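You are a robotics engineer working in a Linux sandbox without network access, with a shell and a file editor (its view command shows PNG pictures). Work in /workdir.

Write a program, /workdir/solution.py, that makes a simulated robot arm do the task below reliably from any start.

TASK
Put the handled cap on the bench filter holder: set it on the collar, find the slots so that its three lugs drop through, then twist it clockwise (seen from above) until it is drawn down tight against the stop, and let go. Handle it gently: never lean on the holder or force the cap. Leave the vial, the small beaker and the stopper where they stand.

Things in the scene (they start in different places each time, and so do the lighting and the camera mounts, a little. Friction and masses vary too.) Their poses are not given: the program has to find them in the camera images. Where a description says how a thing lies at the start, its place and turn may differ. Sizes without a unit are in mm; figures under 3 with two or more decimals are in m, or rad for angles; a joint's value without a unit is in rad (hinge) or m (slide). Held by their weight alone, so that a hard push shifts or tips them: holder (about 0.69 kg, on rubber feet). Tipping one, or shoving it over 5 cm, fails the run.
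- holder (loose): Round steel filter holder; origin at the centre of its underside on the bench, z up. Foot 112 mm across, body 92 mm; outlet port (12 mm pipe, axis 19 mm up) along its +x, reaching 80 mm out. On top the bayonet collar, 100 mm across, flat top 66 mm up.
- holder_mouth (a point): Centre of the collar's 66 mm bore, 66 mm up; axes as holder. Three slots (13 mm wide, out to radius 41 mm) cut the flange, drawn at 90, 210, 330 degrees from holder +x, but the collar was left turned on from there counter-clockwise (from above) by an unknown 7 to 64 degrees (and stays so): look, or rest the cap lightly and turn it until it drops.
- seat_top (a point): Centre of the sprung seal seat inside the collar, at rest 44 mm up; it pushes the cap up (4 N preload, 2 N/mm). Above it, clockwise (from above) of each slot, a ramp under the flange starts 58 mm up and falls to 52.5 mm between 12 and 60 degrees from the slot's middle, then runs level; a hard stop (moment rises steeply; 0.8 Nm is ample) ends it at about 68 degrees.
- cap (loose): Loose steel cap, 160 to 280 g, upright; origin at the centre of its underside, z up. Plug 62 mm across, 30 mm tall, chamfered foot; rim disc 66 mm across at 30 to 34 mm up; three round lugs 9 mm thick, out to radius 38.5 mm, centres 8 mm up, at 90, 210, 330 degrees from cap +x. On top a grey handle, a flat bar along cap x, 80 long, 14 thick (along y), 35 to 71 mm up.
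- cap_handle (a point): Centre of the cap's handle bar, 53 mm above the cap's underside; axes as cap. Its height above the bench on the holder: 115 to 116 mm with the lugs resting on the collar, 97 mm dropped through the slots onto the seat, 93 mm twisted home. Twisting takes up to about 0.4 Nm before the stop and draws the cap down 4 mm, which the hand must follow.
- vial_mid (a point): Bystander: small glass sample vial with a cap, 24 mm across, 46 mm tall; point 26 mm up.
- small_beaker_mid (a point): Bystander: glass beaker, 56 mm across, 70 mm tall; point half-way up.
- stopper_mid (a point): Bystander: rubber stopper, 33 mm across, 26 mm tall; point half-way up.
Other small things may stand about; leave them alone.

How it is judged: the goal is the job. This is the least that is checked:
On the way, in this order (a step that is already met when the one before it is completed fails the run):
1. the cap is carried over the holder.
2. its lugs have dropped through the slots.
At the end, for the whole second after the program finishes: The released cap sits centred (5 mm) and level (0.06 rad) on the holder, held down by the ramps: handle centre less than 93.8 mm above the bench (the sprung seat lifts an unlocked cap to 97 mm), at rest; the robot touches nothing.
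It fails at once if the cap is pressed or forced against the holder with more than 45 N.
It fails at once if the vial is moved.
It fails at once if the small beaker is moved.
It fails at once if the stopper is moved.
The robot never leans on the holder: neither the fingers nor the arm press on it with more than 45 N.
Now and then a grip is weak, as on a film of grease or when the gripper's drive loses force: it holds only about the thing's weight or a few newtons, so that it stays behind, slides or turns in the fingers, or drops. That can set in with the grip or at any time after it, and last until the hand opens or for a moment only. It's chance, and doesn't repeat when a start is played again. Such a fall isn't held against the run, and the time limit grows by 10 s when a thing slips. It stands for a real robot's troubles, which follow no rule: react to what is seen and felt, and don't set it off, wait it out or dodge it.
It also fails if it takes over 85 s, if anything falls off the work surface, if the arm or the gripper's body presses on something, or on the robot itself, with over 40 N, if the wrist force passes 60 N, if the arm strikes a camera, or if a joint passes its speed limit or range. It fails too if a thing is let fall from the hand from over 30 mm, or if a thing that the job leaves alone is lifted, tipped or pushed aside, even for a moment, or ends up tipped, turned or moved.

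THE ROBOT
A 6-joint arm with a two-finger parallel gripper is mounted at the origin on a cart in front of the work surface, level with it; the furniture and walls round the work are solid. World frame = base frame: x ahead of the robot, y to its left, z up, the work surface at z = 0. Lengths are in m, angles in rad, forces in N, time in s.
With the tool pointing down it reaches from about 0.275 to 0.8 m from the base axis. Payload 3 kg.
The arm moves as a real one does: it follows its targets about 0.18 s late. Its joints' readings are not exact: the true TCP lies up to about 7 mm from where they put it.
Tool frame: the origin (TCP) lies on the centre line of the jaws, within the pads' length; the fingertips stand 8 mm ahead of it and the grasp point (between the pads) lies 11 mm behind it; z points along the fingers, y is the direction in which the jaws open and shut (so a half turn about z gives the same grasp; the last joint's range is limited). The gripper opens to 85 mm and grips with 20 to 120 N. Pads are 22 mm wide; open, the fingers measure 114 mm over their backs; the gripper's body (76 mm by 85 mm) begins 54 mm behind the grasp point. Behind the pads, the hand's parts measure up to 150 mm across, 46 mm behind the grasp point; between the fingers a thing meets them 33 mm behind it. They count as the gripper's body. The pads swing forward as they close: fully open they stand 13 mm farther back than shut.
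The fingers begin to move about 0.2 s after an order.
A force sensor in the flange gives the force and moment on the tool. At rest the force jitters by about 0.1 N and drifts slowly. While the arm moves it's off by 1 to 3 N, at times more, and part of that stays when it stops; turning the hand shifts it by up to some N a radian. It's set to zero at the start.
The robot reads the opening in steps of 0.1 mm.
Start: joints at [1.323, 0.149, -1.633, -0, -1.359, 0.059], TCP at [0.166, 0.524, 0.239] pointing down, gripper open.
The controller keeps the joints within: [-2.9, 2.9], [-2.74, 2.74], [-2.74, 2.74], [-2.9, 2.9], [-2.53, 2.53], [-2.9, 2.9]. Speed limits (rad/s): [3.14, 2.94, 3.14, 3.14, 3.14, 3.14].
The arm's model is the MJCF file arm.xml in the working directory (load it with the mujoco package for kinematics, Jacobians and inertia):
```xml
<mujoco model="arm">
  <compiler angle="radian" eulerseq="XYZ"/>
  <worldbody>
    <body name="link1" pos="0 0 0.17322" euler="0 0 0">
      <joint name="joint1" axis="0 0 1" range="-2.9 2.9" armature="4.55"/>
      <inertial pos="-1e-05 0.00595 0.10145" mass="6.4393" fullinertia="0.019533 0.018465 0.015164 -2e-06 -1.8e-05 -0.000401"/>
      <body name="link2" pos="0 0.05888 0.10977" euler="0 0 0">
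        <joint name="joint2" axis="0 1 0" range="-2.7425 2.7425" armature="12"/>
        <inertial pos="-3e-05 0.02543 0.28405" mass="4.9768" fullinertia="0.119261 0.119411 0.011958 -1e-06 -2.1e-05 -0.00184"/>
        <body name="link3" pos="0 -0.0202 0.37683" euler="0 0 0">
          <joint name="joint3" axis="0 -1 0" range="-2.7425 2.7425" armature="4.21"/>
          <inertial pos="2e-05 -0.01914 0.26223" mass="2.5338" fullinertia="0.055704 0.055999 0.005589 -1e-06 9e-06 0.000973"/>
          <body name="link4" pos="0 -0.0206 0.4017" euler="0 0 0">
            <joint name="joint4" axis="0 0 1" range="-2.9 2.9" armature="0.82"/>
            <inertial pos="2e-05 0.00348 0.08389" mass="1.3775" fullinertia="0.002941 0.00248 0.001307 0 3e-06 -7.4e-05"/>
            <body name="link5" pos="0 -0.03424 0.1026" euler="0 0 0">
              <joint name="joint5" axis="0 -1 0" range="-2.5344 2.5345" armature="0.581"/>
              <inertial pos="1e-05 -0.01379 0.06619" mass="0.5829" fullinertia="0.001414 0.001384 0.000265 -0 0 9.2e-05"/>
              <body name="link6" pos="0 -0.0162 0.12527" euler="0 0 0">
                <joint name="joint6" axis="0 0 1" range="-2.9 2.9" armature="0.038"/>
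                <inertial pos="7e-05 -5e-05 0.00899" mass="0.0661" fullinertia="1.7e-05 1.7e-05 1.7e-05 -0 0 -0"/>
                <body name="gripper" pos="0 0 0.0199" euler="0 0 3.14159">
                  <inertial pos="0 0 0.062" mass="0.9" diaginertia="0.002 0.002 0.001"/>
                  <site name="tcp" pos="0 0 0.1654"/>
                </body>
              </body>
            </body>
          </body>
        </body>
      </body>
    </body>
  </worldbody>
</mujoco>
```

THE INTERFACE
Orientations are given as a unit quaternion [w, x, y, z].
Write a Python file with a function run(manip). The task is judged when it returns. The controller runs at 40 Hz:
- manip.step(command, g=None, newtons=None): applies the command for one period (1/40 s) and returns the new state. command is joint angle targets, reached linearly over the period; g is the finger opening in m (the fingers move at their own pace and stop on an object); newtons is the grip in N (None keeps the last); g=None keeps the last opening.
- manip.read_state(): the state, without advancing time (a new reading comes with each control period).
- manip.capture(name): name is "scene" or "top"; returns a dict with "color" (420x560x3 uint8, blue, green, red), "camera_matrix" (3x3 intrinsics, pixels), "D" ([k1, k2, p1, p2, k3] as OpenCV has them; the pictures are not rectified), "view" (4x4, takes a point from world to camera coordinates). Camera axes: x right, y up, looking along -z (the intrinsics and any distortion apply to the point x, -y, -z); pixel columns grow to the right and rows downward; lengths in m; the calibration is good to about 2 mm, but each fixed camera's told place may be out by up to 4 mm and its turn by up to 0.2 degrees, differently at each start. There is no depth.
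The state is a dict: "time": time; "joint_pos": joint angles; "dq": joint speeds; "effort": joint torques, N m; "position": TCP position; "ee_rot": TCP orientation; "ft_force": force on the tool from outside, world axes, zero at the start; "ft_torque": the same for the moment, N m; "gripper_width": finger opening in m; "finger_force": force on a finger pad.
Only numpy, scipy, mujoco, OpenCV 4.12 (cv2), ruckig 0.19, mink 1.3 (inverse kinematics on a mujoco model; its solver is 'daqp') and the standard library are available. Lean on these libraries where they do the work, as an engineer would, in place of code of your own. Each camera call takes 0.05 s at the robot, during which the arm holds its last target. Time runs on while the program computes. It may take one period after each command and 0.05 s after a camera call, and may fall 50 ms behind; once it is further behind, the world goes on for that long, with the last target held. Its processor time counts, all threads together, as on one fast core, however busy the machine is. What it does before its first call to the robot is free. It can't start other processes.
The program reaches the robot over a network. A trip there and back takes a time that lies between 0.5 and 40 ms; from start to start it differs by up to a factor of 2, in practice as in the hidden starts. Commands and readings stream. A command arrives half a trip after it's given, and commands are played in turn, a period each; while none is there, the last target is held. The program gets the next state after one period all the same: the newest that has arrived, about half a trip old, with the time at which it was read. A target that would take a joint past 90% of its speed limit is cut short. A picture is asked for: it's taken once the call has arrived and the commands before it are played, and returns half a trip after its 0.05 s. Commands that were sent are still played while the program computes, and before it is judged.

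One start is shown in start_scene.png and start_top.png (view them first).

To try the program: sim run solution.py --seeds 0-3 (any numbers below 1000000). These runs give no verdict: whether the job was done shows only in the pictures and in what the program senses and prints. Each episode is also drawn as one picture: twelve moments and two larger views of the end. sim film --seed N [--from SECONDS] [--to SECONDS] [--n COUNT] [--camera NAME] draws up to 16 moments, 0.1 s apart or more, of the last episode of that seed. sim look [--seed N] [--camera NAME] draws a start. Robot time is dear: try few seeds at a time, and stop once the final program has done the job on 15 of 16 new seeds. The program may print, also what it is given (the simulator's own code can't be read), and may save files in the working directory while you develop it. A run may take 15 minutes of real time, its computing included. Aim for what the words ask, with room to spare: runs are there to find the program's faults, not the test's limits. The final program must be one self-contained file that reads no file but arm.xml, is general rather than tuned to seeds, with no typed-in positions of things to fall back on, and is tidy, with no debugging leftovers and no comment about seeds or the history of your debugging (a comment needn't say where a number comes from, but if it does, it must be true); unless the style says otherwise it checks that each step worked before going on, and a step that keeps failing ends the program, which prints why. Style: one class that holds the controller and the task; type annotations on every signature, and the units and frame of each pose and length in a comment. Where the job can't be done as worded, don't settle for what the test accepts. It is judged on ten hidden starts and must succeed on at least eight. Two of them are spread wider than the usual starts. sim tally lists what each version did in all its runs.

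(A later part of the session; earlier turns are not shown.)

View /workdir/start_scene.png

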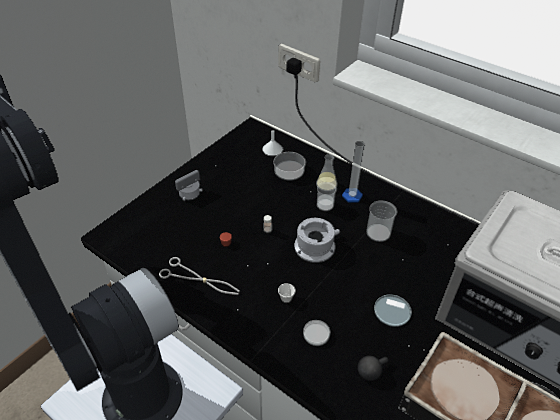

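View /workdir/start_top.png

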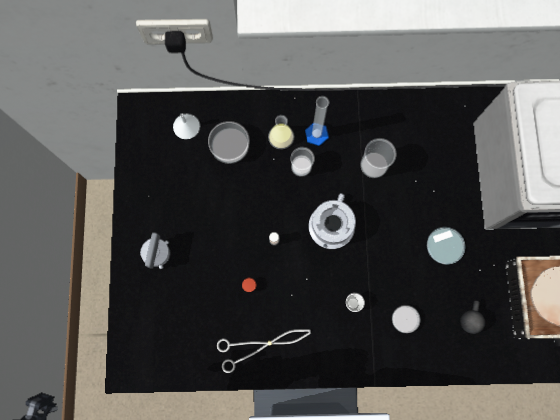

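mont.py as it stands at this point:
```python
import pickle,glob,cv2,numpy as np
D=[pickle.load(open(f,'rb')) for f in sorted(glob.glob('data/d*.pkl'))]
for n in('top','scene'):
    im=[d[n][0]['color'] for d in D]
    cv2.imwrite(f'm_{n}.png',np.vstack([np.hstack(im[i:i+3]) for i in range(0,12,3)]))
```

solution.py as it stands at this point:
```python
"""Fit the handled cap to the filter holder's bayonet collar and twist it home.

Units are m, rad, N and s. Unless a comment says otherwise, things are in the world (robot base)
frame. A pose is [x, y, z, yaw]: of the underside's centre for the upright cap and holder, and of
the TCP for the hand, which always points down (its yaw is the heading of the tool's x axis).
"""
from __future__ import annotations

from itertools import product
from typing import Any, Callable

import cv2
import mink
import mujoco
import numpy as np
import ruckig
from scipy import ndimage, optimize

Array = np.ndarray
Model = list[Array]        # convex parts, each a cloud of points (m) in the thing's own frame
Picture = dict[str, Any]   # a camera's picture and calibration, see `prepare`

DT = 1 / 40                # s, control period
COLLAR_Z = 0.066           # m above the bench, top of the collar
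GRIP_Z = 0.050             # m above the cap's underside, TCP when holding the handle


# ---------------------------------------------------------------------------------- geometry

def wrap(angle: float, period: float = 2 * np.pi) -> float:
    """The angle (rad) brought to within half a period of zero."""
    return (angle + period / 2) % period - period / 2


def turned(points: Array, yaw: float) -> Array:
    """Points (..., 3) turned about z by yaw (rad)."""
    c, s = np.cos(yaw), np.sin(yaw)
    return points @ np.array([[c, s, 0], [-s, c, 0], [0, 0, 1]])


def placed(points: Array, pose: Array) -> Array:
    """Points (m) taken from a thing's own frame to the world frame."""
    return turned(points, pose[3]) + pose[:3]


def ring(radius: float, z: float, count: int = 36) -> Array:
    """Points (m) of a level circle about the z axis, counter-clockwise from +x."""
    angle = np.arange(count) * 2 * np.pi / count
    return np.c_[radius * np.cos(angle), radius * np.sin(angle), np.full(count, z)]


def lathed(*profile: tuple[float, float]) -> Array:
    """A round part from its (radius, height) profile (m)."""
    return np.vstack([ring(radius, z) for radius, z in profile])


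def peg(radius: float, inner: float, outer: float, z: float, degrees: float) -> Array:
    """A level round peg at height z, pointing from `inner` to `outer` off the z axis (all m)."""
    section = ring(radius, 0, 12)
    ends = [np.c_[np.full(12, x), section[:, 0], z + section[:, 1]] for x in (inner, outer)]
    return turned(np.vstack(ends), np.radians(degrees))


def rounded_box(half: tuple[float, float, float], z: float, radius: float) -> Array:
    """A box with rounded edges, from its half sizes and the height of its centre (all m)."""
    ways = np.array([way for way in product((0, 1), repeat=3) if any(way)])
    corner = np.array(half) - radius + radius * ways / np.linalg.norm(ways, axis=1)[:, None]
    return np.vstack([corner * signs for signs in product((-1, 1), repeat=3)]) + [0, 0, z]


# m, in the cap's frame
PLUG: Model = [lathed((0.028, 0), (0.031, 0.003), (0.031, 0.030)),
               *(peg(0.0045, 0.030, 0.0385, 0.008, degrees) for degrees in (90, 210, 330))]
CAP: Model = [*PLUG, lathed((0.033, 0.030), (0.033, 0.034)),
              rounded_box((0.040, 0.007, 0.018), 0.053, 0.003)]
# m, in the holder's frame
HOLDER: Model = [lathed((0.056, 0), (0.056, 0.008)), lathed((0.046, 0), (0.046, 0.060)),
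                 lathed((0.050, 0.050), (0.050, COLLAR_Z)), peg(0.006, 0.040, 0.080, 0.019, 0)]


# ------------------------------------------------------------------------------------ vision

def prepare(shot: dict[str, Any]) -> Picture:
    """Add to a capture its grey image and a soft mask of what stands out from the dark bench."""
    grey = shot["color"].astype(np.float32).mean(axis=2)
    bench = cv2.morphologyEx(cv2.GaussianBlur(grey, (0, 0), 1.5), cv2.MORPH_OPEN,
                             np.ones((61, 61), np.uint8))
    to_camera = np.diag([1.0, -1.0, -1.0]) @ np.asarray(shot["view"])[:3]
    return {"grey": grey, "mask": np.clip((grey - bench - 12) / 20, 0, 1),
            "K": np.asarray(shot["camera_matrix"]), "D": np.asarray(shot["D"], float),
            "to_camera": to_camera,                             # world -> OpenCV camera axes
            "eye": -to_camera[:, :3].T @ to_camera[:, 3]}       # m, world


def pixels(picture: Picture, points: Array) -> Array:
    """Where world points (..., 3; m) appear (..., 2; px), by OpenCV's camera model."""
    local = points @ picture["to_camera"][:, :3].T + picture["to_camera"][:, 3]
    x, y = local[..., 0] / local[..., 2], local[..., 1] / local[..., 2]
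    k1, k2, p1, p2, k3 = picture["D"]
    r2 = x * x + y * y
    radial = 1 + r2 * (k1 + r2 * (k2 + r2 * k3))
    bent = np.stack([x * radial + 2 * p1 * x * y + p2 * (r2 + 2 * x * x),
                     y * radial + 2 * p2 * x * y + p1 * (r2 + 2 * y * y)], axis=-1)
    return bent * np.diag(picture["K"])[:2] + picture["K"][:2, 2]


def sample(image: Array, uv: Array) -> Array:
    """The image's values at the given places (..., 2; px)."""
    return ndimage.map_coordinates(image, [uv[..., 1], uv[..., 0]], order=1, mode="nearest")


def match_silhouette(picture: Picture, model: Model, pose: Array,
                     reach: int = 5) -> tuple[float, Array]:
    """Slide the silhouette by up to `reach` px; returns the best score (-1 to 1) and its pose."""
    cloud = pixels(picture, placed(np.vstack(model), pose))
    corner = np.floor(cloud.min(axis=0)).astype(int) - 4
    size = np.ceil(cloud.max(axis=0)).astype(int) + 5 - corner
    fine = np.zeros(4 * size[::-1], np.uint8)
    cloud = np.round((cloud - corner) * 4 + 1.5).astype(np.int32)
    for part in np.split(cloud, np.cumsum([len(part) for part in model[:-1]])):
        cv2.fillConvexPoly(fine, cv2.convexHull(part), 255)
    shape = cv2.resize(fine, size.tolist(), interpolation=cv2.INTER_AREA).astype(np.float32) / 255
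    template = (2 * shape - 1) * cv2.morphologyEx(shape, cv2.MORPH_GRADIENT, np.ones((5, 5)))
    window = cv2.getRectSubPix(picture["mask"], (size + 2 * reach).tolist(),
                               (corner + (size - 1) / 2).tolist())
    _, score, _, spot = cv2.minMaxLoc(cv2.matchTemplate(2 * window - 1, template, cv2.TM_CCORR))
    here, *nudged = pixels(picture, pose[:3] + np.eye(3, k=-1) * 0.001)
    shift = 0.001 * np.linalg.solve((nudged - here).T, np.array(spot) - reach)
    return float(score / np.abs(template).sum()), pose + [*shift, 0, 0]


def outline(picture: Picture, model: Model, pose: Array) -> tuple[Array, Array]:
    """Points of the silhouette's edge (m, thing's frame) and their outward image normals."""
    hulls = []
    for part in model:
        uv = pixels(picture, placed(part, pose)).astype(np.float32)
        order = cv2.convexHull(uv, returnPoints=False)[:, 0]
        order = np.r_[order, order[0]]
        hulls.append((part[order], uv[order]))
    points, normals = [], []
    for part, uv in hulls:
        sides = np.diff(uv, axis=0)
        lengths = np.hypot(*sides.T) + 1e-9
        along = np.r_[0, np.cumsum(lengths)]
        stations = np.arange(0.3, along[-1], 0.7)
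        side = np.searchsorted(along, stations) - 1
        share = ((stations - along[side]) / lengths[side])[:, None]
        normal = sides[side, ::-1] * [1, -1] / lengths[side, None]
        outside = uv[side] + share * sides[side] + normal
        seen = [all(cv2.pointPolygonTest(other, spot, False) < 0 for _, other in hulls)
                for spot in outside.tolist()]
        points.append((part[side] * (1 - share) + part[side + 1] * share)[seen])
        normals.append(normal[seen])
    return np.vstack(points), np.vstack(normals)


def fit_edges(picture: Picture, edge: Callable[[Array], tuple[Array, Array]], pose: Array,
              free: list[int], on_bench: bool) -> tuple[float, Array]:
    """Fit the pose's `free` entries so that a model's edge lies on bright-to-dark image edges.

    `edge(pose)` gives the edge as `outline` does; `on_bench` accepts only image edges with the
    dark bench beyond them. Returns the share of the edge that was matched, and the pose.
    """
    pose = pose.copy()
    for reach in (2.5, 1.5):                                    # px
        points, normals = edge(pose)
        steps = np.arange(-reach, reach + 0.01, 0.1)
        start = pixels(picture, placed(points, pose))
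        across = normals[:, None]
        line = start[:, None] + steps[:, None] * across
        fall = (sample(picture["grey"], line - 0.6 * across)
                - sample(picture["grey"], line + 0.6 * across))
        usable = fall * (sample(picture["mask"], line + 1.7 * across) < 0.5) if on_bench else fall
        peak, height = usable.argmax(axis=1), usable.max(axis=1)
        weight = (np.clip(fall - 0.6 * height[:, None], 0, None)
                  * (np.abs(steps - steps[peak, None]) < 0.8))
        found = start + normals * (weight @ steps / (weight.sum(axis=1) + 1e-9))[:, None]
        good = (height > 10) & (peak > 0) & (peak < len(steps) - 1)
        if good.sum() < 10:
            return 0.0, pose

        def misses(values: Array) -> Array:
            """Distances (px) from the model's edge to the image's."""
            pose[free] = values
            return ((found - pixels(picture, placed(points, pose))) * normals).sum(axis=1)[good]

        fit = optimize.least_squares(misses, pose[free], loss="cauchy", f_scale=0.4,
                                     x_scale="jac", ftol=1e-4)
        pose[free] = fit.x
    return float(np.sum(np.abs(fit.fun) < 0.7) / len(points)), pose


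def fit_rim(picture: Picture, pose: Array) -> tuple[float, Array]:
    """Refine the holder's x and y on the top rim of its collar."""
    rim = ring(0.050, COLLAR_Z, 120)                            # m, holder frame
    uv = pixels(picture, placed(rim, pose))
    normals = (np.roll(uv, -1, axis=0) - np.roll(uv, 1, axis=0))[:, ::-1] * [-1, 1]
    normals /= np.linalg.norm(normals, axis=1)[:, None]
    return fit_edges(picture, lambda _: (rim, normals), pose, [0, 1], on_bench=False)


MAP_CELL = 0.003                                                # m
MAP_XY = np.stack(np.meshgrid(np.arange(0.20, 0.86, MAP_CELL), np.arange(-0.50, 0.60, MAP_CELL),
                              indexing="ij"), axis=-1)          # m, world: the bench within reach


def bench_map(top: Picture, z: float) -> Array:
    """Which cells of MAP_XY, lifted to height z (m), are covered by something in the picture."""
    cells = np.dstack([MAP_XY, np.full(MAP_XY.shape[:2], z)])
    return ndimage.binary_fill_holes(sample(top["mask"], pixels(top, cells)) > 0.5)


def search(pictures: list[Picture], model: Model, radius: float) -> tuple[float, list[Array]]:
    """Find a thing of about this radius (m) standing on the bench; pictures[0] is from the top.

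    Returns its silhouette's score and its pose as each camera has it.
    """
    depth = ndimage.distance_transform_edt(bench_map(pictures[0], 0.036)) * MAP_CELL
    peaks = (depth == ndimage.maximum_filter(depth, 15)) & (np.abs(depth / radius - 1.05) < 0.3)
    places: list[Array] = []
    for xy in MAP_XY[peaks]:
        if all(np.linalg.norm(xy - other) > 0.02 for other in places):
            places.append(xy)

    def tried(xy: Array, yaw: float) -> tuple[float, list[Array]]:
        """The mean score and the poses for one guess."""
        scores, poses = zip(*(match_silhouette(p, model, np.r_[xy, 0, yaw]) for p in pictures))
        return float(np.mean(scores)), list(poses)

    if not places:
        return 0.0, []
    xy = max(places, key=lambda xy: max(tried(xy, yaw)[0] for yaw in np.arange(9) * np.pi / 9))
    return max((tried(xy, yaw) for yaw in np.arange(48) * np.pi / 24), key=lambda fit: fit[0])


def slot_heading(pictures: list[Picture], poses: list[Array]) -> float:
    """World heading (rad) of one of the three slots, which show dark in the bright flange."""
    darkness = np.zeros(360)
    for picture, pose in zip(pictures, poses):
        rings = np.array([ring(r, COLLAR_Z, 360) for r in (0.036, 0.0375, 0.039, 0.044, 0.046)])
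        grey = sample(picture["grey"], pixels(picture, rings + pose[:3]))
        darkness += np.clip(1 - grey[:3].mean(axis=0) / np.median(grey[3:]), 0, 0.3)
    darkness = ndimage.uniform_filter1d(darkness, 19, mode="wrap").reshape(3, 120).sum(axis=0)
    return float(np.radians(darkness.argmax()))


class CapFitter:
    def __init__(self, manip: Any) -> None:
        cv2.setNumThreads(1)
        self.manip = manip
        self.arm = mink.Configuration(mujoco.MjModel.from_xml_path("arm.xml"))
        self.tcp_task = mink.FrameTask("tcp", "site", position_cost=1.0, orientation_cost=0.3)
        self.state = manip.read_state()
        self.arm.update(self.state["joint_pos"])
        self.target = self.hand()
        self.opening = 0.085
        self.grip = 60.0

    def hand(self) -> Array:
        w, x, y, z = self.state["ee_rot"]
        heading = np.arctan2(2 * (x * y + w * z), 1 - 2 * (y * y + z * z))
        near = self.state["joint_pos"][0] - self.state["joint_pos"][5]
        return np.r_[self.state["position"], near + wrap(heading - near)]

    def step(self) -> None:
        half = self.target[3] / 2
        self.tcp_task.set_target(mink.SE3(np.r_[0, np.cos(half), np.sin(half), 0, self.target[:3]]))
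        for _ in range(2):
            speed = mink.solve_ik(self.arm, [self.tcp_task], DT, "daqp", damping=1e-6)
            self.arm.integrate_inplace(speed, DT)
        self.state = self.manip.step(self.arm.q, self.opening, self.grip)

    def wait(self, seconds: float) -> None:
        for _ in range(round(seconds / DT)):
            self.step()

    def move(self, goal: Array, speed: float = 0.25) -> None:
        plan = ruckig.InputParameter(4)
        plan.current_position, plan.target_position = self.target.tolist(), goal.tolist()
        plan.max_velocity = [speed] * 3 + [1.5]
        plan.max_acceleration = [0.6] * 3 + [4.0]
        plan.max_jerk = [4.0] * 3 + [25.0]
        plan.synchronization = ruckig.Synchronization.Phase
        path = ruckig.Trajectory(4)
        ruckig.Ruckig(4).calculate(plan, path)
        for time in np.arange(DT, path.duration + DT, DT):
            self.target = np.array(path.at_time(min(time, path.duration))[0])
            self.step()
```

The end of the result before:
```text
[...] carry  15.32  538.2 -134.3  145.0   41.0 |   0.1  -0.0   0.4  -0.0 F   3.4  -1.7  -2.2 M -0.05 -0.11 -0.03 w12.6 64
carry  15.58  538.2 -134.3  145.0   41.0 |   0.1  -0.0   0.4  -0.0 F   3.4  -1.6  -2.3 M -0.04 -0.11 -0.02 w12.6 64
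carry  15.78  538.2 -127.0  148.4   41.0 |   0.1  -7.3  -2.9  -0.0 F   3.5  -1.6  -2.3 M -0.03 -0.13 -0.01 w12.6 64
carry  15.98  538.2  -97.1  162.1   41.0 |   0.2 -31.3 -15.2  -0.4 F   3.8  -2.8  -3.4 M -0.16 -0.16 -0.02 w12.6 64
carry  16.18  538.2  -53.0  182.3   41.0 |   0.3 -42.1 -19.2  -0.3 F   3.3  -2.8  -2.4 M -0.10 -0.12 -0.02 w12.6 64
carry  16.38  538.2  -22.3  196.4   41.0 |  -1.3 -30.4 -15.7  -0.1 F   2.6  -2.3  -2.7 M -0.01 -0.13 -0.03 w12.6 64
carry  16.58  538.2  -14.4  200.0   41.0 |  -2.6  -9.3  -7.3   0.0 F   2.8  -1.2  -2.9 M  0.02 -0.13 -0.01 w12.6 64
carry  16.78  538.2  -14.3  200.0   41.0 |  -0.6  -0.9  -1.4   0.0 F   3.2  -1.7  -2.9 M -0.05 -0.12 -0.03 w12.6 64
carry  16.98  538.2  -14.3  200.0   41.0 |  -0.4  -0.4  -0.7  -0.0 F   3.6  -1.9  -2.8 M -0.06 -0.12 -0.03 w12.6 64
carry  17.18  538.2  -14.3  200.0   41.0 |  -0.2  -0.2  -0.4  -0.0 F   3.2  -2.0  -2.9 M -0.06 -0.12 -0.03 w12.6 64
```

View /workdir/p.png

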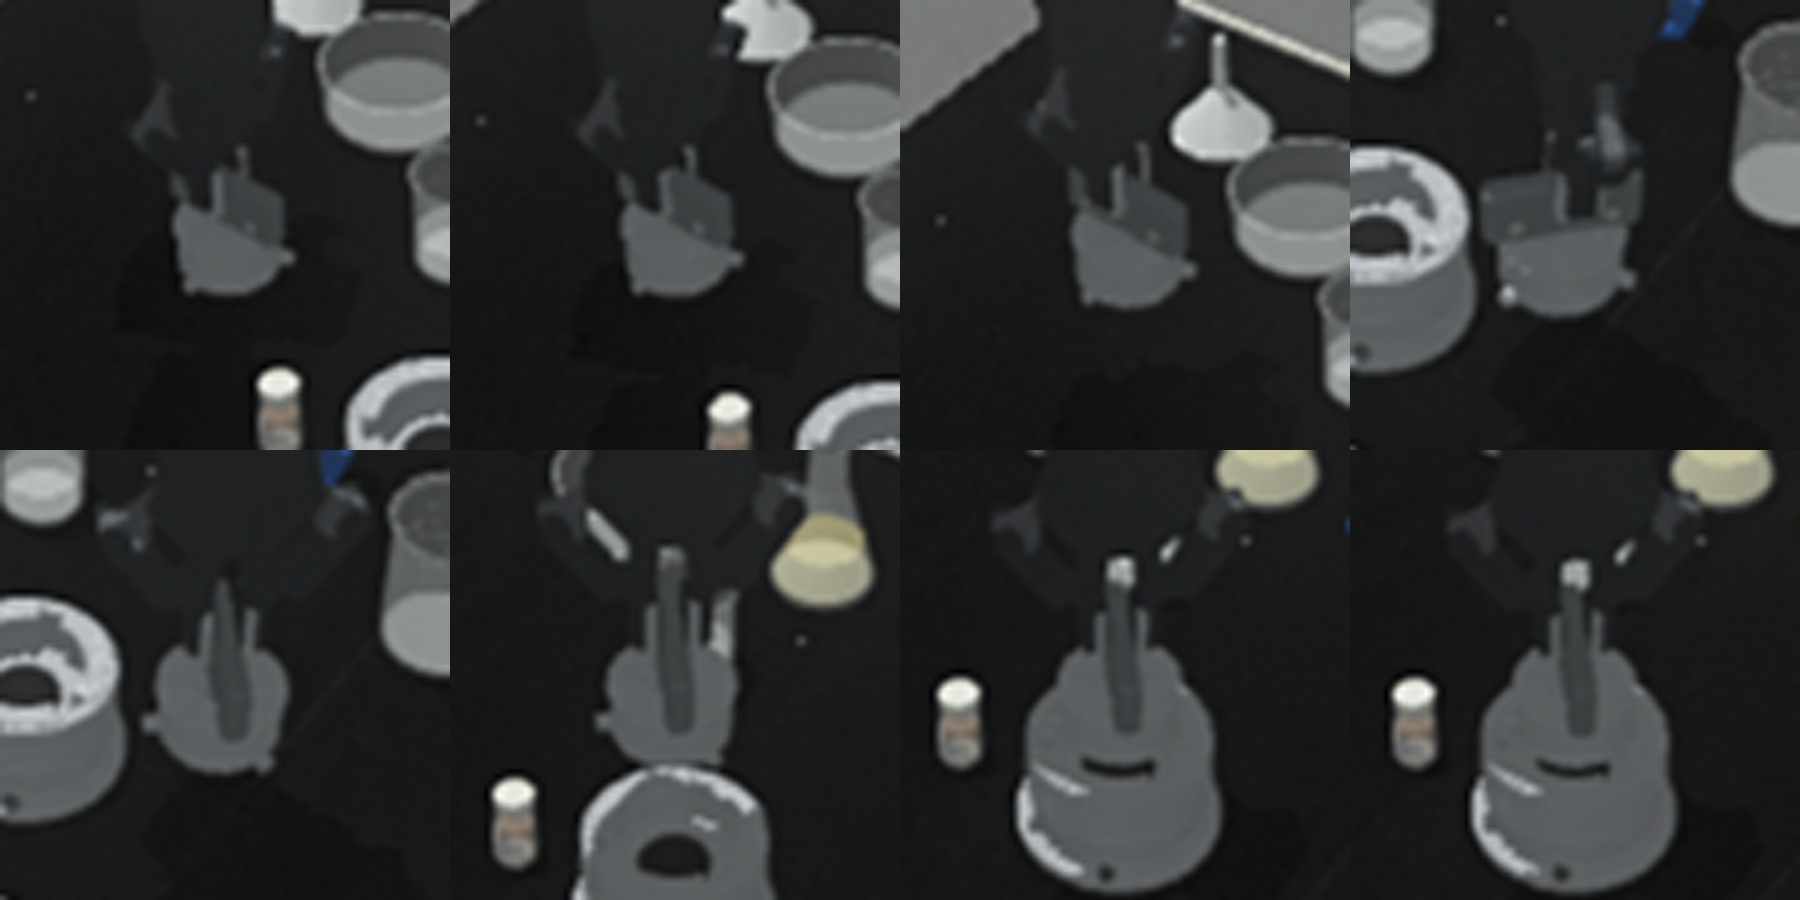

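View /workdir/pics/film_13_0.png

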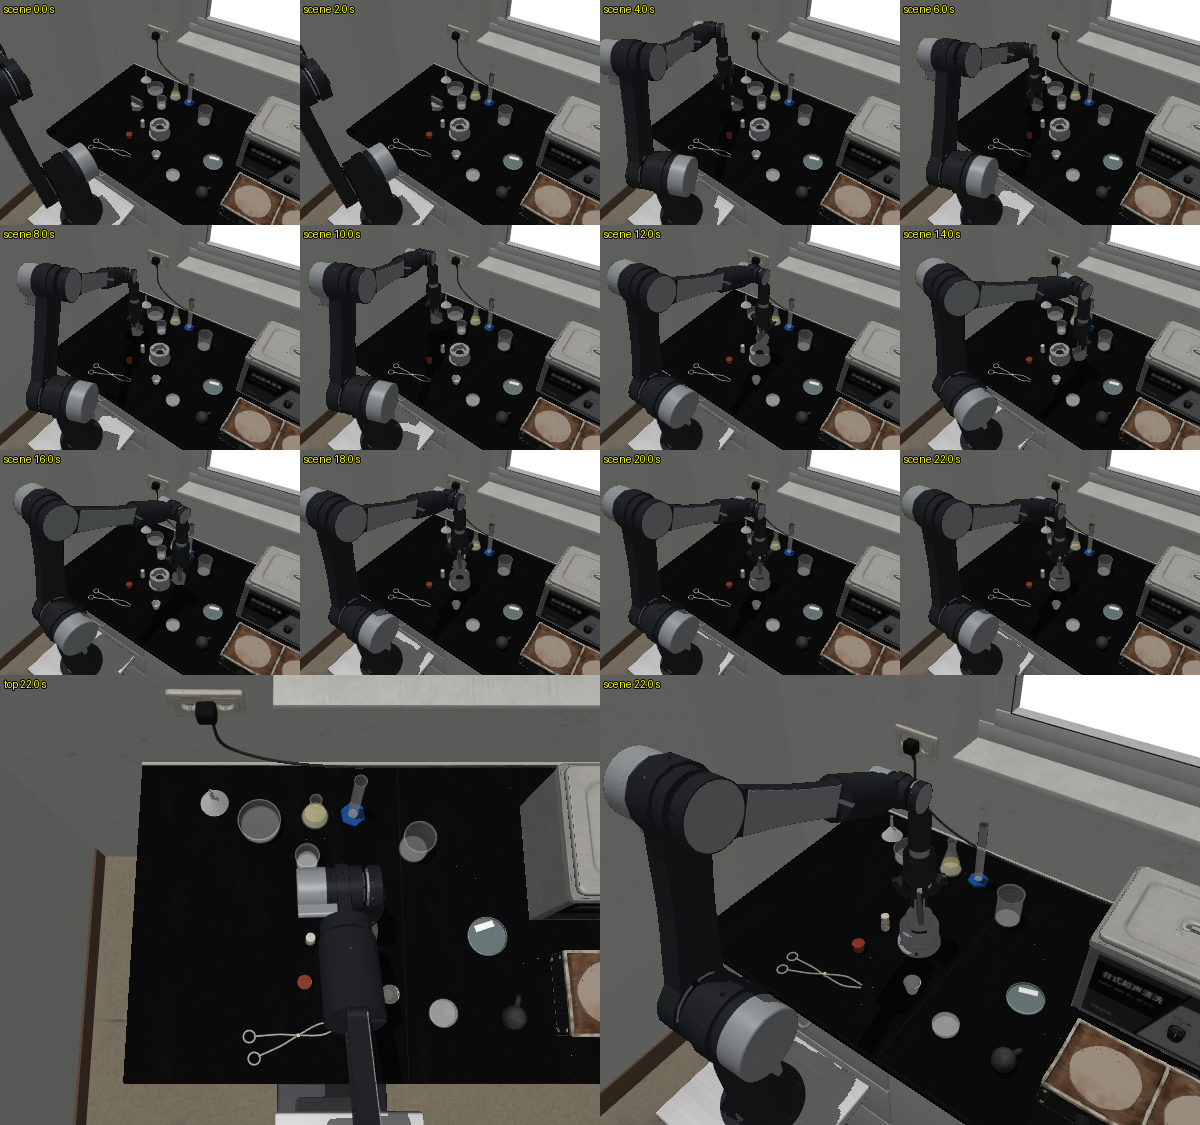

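```bash
cd /workdir; python - <<'E'
s=open('solution.py').read()
s=s[:s.index('class CapFitter:')]
s=s.replace('''DT = 1 / 40                # s, control period
COLLAR_Z = 0.066           # m above the bench, top of the collar
GRIP_Z = 0.050             # m above the cap's underside, TCP when holding the handle
''','''DT = 1 / 40                # s, control period

COLLAR_Z = 0.066           # m above the bench: top of the collar
THROUGH_Z = 0.048          # m above the bench: with its underside lower, the cap is in the collar
HOME_Z = 0.040             # m above the bench: the cap's underside when twisted home
CARRY_Z = 0.040            # m above the bench: the cap's underside on a clear route
CLEAR_Z = 0.115            # m above the bench: the cap's underside when it must pass over things
TRAVEL_Z = 0.190           # m above the bench: TCP when the hand travels empty
GRIP_Z = 0.050             # m above the cap's underside: TCP when holding the handle
DISC_Z = 0.040             # m above the cap's underside: TCP with fingertips on the rim disc
CLEARANCE = 0.072          # m, level distance kept between the cap's axis and other things

STOP_TURN = np.radians(68)  # rad, clockwise from the slots to the stop
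STOP_MOMENT = 0.6          # N m, shows that the stop is reached
GRIP = 90.0                # N
LIGHT_PRESS = 5.0          # N, for feeling
SEAT_PRESS = 11.0          # N, takes the seal spring's load off the ramps while twisting
BUMP = 25.0                # N, a force that ends a free move
''')
s=s.replace('''    return {"grey": grey, "mask": np.clip((grey - bench - 12) / 20, 0, 1),
''','''    return {"grey": grey, "mask": np.clip((grey - np.minimum(bench, 60) - 12) / 20, 0, 1),
''')
s=s.replace("ndimage.binary_fill_holes(sample(top[\"mask\"], pixels(top, cells)) > 0.5)","sample(top[\"mask\"], pixels(top, cells)) > 0.5")
s=s.replace('''    depth = ndimage.distance_transform_edt(bench_map(pictures[0], 0.036)) * MAP_CELL
''','''    covered = bench_map(pictures[0], 0.036)
    gaps, _ = ndimage.label(~covered)
    covered |= np.bincount(gaps.ravel())[gaps] * MAP_CELL ** 2 < 0.05 ** 2      # fill small holes
    depth = ndimage.distance_transform_edt(covered) * MAP_CELL
''')
s+='''def without_cap(picture: Picture, pose: Array) -> Picture:
    """The picture with the cap at this pose, and small specks, wiped from its mask."""
    mask = cv2.morphologyEx(picture["mask"], cv2.MORPH_CLOSE, np.ones((3, 3)))
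    blobs, _ = ndimage.label(mask > 0.5)
    mask[np.bincount(blobs.ravel())[blobs] < 12] = 0
    hull = cv2.convexHull(pixels(picture, placed(np.vstack(CAP), pose)).round().astype(np.int32))
    cv2.fillConvexPoly(mask, hull, 0)
    cv2.polylines(mask, [hull], True, 0, thickness=4)
    return {**picture, "mask": mask}


def plan_route(top: Picture, scene: Picture, cap_xy: Array,
               holder_xy: Array) -> tuple[Array, Array, float]:
    """Choose a free spot beside the holder, in plain view of the scene camera, and a way there.

    The way keeps off other things, so that a dropped cap hits nothing. Returns a via point and
    the spot (xy), and the height for the cap's underside on the way (all m).
    """
    room = ndimage.distance_transform_edt(~bench_map(top, 0.0)) * MAP_CELL

    def room_at(xy: Array) -> Array:
        """Distance (m) from these places to the nearest thing."""
        return sample(room, ((xy - MAP_XY[0, 0]) / MAP_CELL)[..., ::-1])

    places = MAP_XY[::5, ::5].reshape(-1, 2)
    places = places[(np.abs(np.linalg.norm(places, axis=1) - 0.54) < 0.19)
                    & (room_at(places) > CLEARANCE)]
    if not len(places):
        raise RuntimeError("there is no free place on the bench")
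    backdrop = ndimage.distance_transform_edt(scene["mask"] < 0.5)              # px
    margin = np.min([sample(backdrop, pixels(scene, np.c_[places, np.full(len(places), z)]))
                     for z in (0.0, CARRY_Z / 2, CARRY_Z)], axis=0)
    cost = (np.linalg.norm(places - holder_xy, axis=1) + 0.02 * np.clip(17 - margin, 0, None)
            + 0.15 * np.linalg.norm(places - cap_xy, axis=1))
    spot = places[cost.argmin()]

    vias = np.vstack([spot, places])[:, None]
    share = np.linspace(0, 1, 40)[:, None]
    ways = np.concatenate([cap_xy + share * (vias - cap_xy), vias + share * (spot - vias)], axis=1)
    leaving = room_at(cap_xy[None]) - 0.003 + 0.2 * np.linalg.norm(ways - cap_xy, axis=2)
    lack = np.clip(np.minimum(CLEARANCE, leaving) - room_at(ways), 0, None).max(axis=1)
    length = np.linalg.norm(np.diff(ways, axis=1), axis=2).sum(axis=1)
    length[0] -= 0.02                                                           # prefer no corner
    best = np.argmin(length + 30 * lack)
    return vias[best, 0], spot, CARRY_Z if lack[best] < 0.004 else CLEAR_Z


def turning_part(change: Array, yaw_from: float, yaw_to: float) -> Array:
    """The level vector fixed in the hand (at yaw 0) that changes by `change` over this turn."""
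    vector = complex(*change[:2]) / (np.exp(1j * yaw_to) - np.exp(1j * yaw_from))
    return np.array([vector.real, vector.imag, 0.0])


# ----------------------------------------------------------------------- controller and task

class CapFitter:
    """The arm's controller and the task. Each task step tells whether it worked."""

    def __init__(self, manip: Any) -> None:
        cv2.setNumThreads(1)
        self.manip = manip
        self.arm = mink.Configuration(mujoco.MjModel.from_xml_path("arm.xml"))
        self.tcp_task = mink.FrameTask("tcp", "site", position_cost=1.0, orientation_cost=0.3)
        self.state = manip.read_state()
        self.arm.update(self.state["joint_pos"])
        self.target = self.hand()           # commanded hand pose
        self.park = self.target.copy()      # hand pose that leaves both cameras a free view
        self.opening = 0.085                # m, commanded

        self.turning_bias = np.zeros(3)     # N, the force sensor's offset that turns with the hand
        self.zero = np.zeros(4)             # N and N m, the rest of its offset, see `load`

        self.cap = np.zeros(4)              # cap's pose on the bench, from both cameras
        self.holder = np.zeros(4)           # holder's pose, as the scene camera has it
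        self.slot = 0.0                     # rad, heading of a slot
        self.route = (np.zeros(2), np.zeros(2), CLEAR_Z)        # see `plan_route`

        self.cap_turn = 0.0                 # rad, the held cap's yaw minus the hand's
        self.cap_axis = np.zeros(3)         # m, from the TCP to the cap's axis, at hand yaw 0
        self.cap_seen = np.zeros(3)         # m, see `sight_cap`; taken at the last grip
        self.bench_z = GRIP_Z               # m, TCP height with the held cap on the bench
        self.entry = np.zeros(4)            # hand pose that lines the lugs up with the slots

    # Sensing

    def hand(self) -> Array:
        """The measured hand pose; its yaw is unwrapped to follow the last joint."""
        w, x, y, z = self.state["ee_rot"]
        heading = np.arctan2(2 * (x * y + w * z), 1 - 2 * (y * y + z * z))
        near = self.state["joint_pos"][0] - self.state["joint_pos"][5]
        return np.r_[self.state["position"], near + wrap(heading - near)]

    def cap_height(self) -> float:
        """Height (m) of the held cap's underside above the bench."""
        return float(self.state["position"][2] - self.bench_z)

    def load(self) -> Array:
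        """Force (N) and moment about z (N m) on the hand since the last `settle`."""
        force = self.state["ft_force"] - turned(self.turning_bias, self.hand()[3])
        return np.r_[force, self.state["ft_torque"][2]] - self.zero

    def holding(self) -> bool:
        """Whether the handle is between the fingers."""
        return self.state["gripper_width"] > 0.008

    def firm(self) -> bool:
        """Whether the pads lie flat and hard on the handle."""
        return 0.008 < self.state["gripper_width"] < 0.016 and self.state["finger_force"] > GRIP / 2

    def failed(self, why: str) -> bool:
        """Report why a step didn't work."""
        print(f"{self.state['time']:.1f} s: {why}")
        return False

    # Motion

    def step(self) -> None:
        """Command the target for one period."""
        half = self.target[3] / 2
        self.tcp_task.set_target(mink.SE3(np.r_[0, np.cos(half), np.sin(half), 0, self.target[:3]]))
        for _ in range(2):
            speed = mink.solve_ik(self.arm, [self.tcp_task], DT, "daqp", damping=1e-6)
            self.arm.integrate_inplace(speed, DT)
        self.state = self.manip.step(self.arm.q, self.opening, GRIP)

    def wait(self, seconds: float) -> None:
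        """Hold the target."""
        for _ in range(round(seconds / DT)):
            self.step()

    def settle(self) -> Array:
        """Let the arm come to rest and zero the load; returns the load that was read."""
        self.wait(0.35)
        readings = []
        for _ in range(8):
            self.step()
            readings.append(self.load())
        load = np.mean(readings, axis=0)
        self.zero += load
        return load

    def move(self, goal: Array, speed: float = 0.3, bump: float = BUMP) -> bool:
        """Take the hand straight to a pose (speed in m/s); back off if it meets `bump` (N)."""
        plan = ruckig.InputParameter(4)
        plan.current_position, plan.target_position = self.target.tolist(), goal.tolist()
        plan.max_velocity = [speed] * 3 + [1.5]
        plan.max_acceleration = [0.7] * 3 + [4.0]
        plan.max_jerk = [5.0] * 3 + [25.0]
        plan.synchronization = ruckig.Synchronization.Phase
        path = ruckig.Trajectory(4)
        ruckig.Ruckig(4).calculate(plan, path)
        before = self.load()
        for time in np.arange(DT, path.duration + DT, DT):
            self.target = np.array(path.at_time(min(time, path.duration))[0])
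            self.step()
            if np.linalg.norm((self.load() - before)[:3]) > bump:
                for pose in np.linspace(self.target, self.hand(), 5)[1:]:
                    self.target = pose
                    self.step()
                return self.failed("the hand met something")
        return True

    def move_z(self, z: float, speed: float = 0.15, bump: float = BUMP) -> bool:
        """Move straight up or down to this TCP height (m)."""
        return self.move(np.r_[self.target[:2], z, self.target[3]], speed, bump)

    def comply(self, press: float, turn_rate: float = 0.0, give: bool = True) -> None:
        """One period of pressing down (N) and turning about the cap's axis (rad/s).

        The hand sinks at up to 7 mm/s while free and, if `give`, yields to sideways forces.
        """
        load = self.load()
        lack = press - load[2]
        self.target[2] -= DT * (0.0003 * lack + 0.005 * np.clip(lack / max(press, 5), 0, 1) ** 3)
        sideways = np.linalg.norm(load[:2])
        if give and sideways > 1.0:
            self.target[:2] += DT * 0.0007 * load[:2] * (1 - 1.0 / sideways)
        yaw = self.target[3] + DT * turn_rate
        self.target[:3] += turned(self.cap_axis, self.target[3]) - turned(self.cap_axis, yaw)
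        self.target[3] = yaw
        self.step()

    def feel_down(self, lowest: float) -> bool:
        """Sink until something is felt, but not below this TCP height (m)."""
        felt = 0
        while felt < 10 and self.target[2] > lowest:
            self.comply(LIGHT_PRESS, give=False)
            felt = felt + 1 if self.load()[2] > 0.7 * LIGHT_PRESS else 0
        return felt > 0 or self.failed("felt nothing underneath")

    def open_fingers(self, opening: float = 0.040) -> None:
        """Open to this width (m)."""
        self.opening = opening
        self.wait(0.6)

    def close_fingers(self) -> bool:
        """Close on the handle, slowly enough to centre the cap without rocking it."""
        while self.opening > 0:
            self.opening = max(self.opening - 0.060 * DT, 0.0)
            self.step()
        for _ in range(round(1.0 / DT)):
            self.step()
            if self.firm():
                self.wait(0.15)
                return True
        return self.failed("no firm grip on the handle")

    # Looking

    def survey(self) -> None:
        """From the parked pose, find the holder, its slots and the cap, and plan the carry."""
        pictures = [prepare(self.manip.capture(name)) for name in ("top", "scene")]
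        score, caps = search(pictures, CAP, 0.033)
        if score < 0.68:
            raise RuntimeError("no upright cap is seen on the bench")
        caps = [fit_edges(picture, partial(outline, picture, CAP), pose, [0, 1, 3], True)[1]
                for picture, pose in zip(pictures, caps)]
        score, holders = search(pictures, HOLDER, 0.053)
        if score < 0.6:
            raise RuntimeError("the holder is not seen")
        shares, holders = zip(*map(fit_rim, pictures, holders))
        if shares[1] < 0.5:
            raise RuntimeError("the holder's collar is not seen clearly")
        self.cap = 0.6 * caps[0] + 0.4 * caps[1]
        self.holder = holders[1]
        self.slot = slot_heading(pictures, holders)
        self.route = plan_route(*map(without_cap, pictures, caps), caps[0][:2], holders[0][:2])

    def sight_cap(self) -> Array | None:
        """Where the scene camera sees the held cap's axis, less the measured TCP (m, level).

        This takes up the grip's offset and the errors of both the joints and the camera's mount.
        It assumes `cap_height`: a cap that hangs lower seems nearer to the camera.
        """
        picture = prepare(self.manip.capture("scene"))
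        hand = self.hand()
        guess = np.r_[hand[:2], self.cap_height(), hand[3] + self.cap_turn]

        def plug_edge(pose: Array) -> tuple[Array, Array]:
            """The part of the cap's outline that the fingers can't hide."""
            points, normals = outline(picture, CAP, pose)
            return points[points[:, 2] < 0.026], normals[points[:, 2] < 0.026]

        points, normals = plug_edge(guess)
        shifts = np.stack(np.meshgrid(*[np.arange(-0.036, 0.037, 0.002)] * 2, [0.0]), axis=-1)
        shifts = shifts.reshape(-1, 3)
        uv = pixels(picture, placed(points, guess) + shifts[:, None])
        contrast = sample(picture["mask"], uv - normals) - sample(picture["mask"], uv + 1.5 * normals)
        guess[:3] += shifts[contrast.mean(axis=1).argmax()]
        share, pose = fit_edges(picture, plug_edge, guess, [0, 1], True)
        return np.r_[pose[:2] - hand[:2], 0.0] if share > 0.5 else None

    def sag(self, seen: Array) -> float:
        """How far (m) the cap seems to have slid down in the fingers, from a `sight_cap`."""
        ray = self.eye - np.r_[self.hand()[:2], self.cap_height()]
        return float((seen - self.cap_seen)[:2] @ ray[:2] * ray[2] / (ray[:2] @ ray[:2]))

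    # The task

    def pick(self) -> bool:
        """Grip the handle of the cap where it stands on the bench."""
        bearing = np.arctan2(self.cap[1], self.cap[0])
        yaw = bearing + wrap(self.cap[3] - bearing, np.pi)
        self.cap_turn, self.bench_z, self.opening = self.cap[3] - yaw, GRIP_Z, 0.055
        self.cap_axis = np.zeros(3)
        if not (self.move(np.r_[self.cap[:2], TRAVEL_Z, yaw], 0.4) and self.move_z(GRIP_Z + 0.04)
                and self.move_z(GRIP_Z, 0.06, bump=10.0)):
            return False
        self.settle()
        if not self.close_fingers():
            return False
        seen = self.sight_cap()
        self.cap_seen = np.zeros(3) if seen is None else seen
        return True

    def carry(self) -> bool:
        """Take the cap to the spot beside the holder, turned as it will be at the stop."""
        via, spot, height = self.route
        middle = np.arctan2(self.holder[1], self.holder[0]) + STOP_TURN / 2    # wrist mid-range
        self.entry[3] = middle + wrap(self.slot - np.pi / 2 - self.cap_turn - middle, 2 * np.pi / 3)
        yaw, z = self.entry[3] - STOP_TURN, self.bench_z + height
        for pose in (np.r_[self.target[:2], z, self.target[3]], np.r_[via, z, yaw],
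                     np.r_[spot, z, yaw], np.r_[spot, self.bench_z + CARRY_Z, yaw]):
            if not self.move(pose, 0.2):
                return False
            self.wait(0.1)
            if not self.holding():
                return self.failed("the cap slipped out of the fingers")
        return True

    def line_up(self) -> bool:
        """Measure how the cap sits in the hand, and from that the hand's pose for entering.

        A turn in the air shows the cap's axis and the force sensor's turning offset; touching
        the bench shows the height, and so makes the scene camera's one view enough.
        """
        self.settle()
        start, first = self.target[3], self.sight_cap()
        self.move(np.r_[self.target[:3], self.entry[3]])
        change = self.settle()
        second = self.sight_cap()
        if first is None or second is None or not self.holding():
            return self.failed("the cap is not seen in the hand")
        bias = turning_part(change, start, self.entry[3])
        self.turning_bias += bias
        self.zero[:3] -= turned(bias, self.entry[3])
        self.cap_axis = turning_part(second - first, start, self.entry[3]) * [1, 0, 0]
        moved = turned(self.cap_axis, self.entry[3]) - turned(self.cap_axis, self.cap[3] - self.cap_turn)
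        sag = self.sag(second - moved)
        self.move_z(self.bench_z + np.clip(sag, 0.0, 0.030) + 0.007, 0.08, bump=10.0)
        self.settle()
        if not self.feel_down(self.bench_z - 0.008):
            return False
        slid = self.cap_height()
        self.bench_z += slid
        seen = self.sight_cap()
        print('DBG sag %.1f slid %.1f'%(sag*1e3,slid*1e3),'axis',turning_part(second - first, start, self.entry[3])*1e3,'pick',self.cap_seen*1e3,'air',second*1e3,'seen',seen*1e3,'bias',self.turning_bias)
        if seen is None or abs(slid) > 0.004 or not self.firm():
            return self.failed("the cap has shifted in the fingers")
        self.entry[:3] = np.r_[self.holder[:2] - seen[:2], self.bench_z + COLLAR_Z + 0.016]
        return True

    def hop(self) -> bool:
        """Lift the cap and bring it over the collar."""
        if not self.move_z(self.entry[2]):
            return False
        self.wait(0.2)
        if not self.firm():
            return self.failed("the grip is giving way")
        return self.move(self.entry, 0.2)

    def enter(self) -> bool:
        """Lower the cap until its lugs are through the slots, turning to and fro if they rest."""
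        resting, way, swing = 0.0, 1.0, np.radians(5)
        for _ in range(round(14.0 / DT)):
            if not self.holding():
                return self.failed("the cap slipped out of the fingers")
            if self.cap_height() < THROUGH_Z:
                return True
            load = self.load()
            resting = resting + DT if load[2] > 0.6 * LIGHT_PRESS else 0.0
            if way * (self.target[3] - self.entry[3]) > swing:
                way, swing = -way, swing + np.radians(4)
            elif way * load[3] < -0.25:
                way = -way
            self.comply(LIGHT_PRESS, way * np.radians(9) * (resting > 1.0) + 0.3 * load[3] * (abs(load[3]) > 0.04))
        return self.failed("the lugs did not find the slots")

    def twist(self) -> bool:
        """Press the cap on the seat and turn it clockwise until the stop is felt."""
        for _ in range(round(4.0 / DT)):
            self.comply(SEAT_PRESS + 1.0)
            if self.load()[2] > SEAT_PRESS - 2.0:
                break
        while True:
            turn = self.entry[3] - self.hand()[3]
            if -self.load()[3] < -STOP_MOMENT:
                break
            if turn > STOP_TURN + np.radians(15) or not self.firm():
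                return self.failed("no stop")
            self.comply(SEAT_PRESS, -np.radians(22 if turn < STOP_TURN - np.radians(14) else 6))
        return True

    def unload(self) -> bool:
        for _ in range(round(2.5 / DT)):
            self.comply(0.0, 0.1 * self.load()[3])
        return True
'''
s=s.replace("from itertools import product","from functools import partial\nfrom itertools import product")
s=s.replace("        self.holder = holders[1]\n","        self.holder, self.eye = holders[1], pictures[1][\"eye\"]\n")
open('solution.py','w').write(s)
E
cat > t3.py <<'E'
from solution import *
import pickle,glob,time
T=[]
class M:
    def __init__(s,d):s.d=d
    def read_state(s):return s.d['state']
    def capture(s,n):return s.d[n][0]
for f in sorted(glob.glob('data/d*.pkl')):
    d=pickle.load(open(f,'rb'));c=CapFitter(M(d));t=time.process_time();c.survey()
    via,spot,h=c.route
    print(c.cap.round(3),c.holder.round(3),round(np.degrees(c.slot)),h,'%.3f'%np.linalg.norm(spot-c.holder[:2]),'%.2f'%(time.process_time()-t))
    for n in('top','scene'):
        p=prepare(d[n][0]);im=d[n][0]['color'].copy();im[...,0]=np.maximum(im[...,0],150*without_cap(p,c.cap)['mask'])
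        cv2.polylines(im,[pixels(p,np.c_[np.array([c.cap[:2],via,spot]),[0,0,0]]).astype(np.int32)],False,(0,255,0) if h<.1 else (0,0,255))
        cv2.polylines(im,[pixels(p,ring(.04,0)+np.r_[spot,0]).astype(np.int32)],True,(0,255,0))
        T.append(im[100:380,110:450])
cv2.imwrite('p.png',np.vstack([np.hstack(T[i:i+6]) for i in range(0,24,6)]))
E
python t3.py
```

View /workdir/p.png

```text
[0.626 0.2   0.    1.531] [ 0.536 -0.014  0.     0.524] 11 0.115 0.146 3.95
[ 0.55  -0.085  0.     3.491] [0.639 0.249 0.    0.393] 5 0.115 0.139 2.76
[0.543 0.318 0.    1.08 ] [ 5.62e-01 -4.00e-03  0.00e+00  5.89e+00] 113 0.115 0.138 2.81
[ 0.501 -0.035  0.     1.317] [0.556 0.213 0.    0.131] 109 0.04 0.151 3.06
[0.659 0.042 0.    0.553] [0.554 0.121 0.    6.021] 24 0.04 0.136 3.63
[0.545 0.351 0.    3.454] [ 0.505 -0.068  0.     5.89 ] 104 0.04 0.138 3.64
[0.591 0.167 0.    1.089] [ 0.503 -0.107  0.     6.152] 97 0.04 0.126 3.29
[0.542 0.061 0.    3.016] [0.524 0.278 0.    6.021] 107 0.04 0.131 3.68
[0.546 0.27  0.    5.239] [ 0.557 -0.097  0.     0.262] 22 0.04 0.129 3.38
[ 0.623 -0.078  0.     5.321] [0.459 0.258 0.    0.262] 19 0.115 0.150 3.16
[0.491 0.25  0.    1.175] [ 0.622 -0.181  0.     5.89 ] 12 0.115 0.132 3.54
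[0.442 0.356 0.    0.148] [ 0.601 -0.029  0.     5.76 ] 107 0.04 0.129 3.60
```

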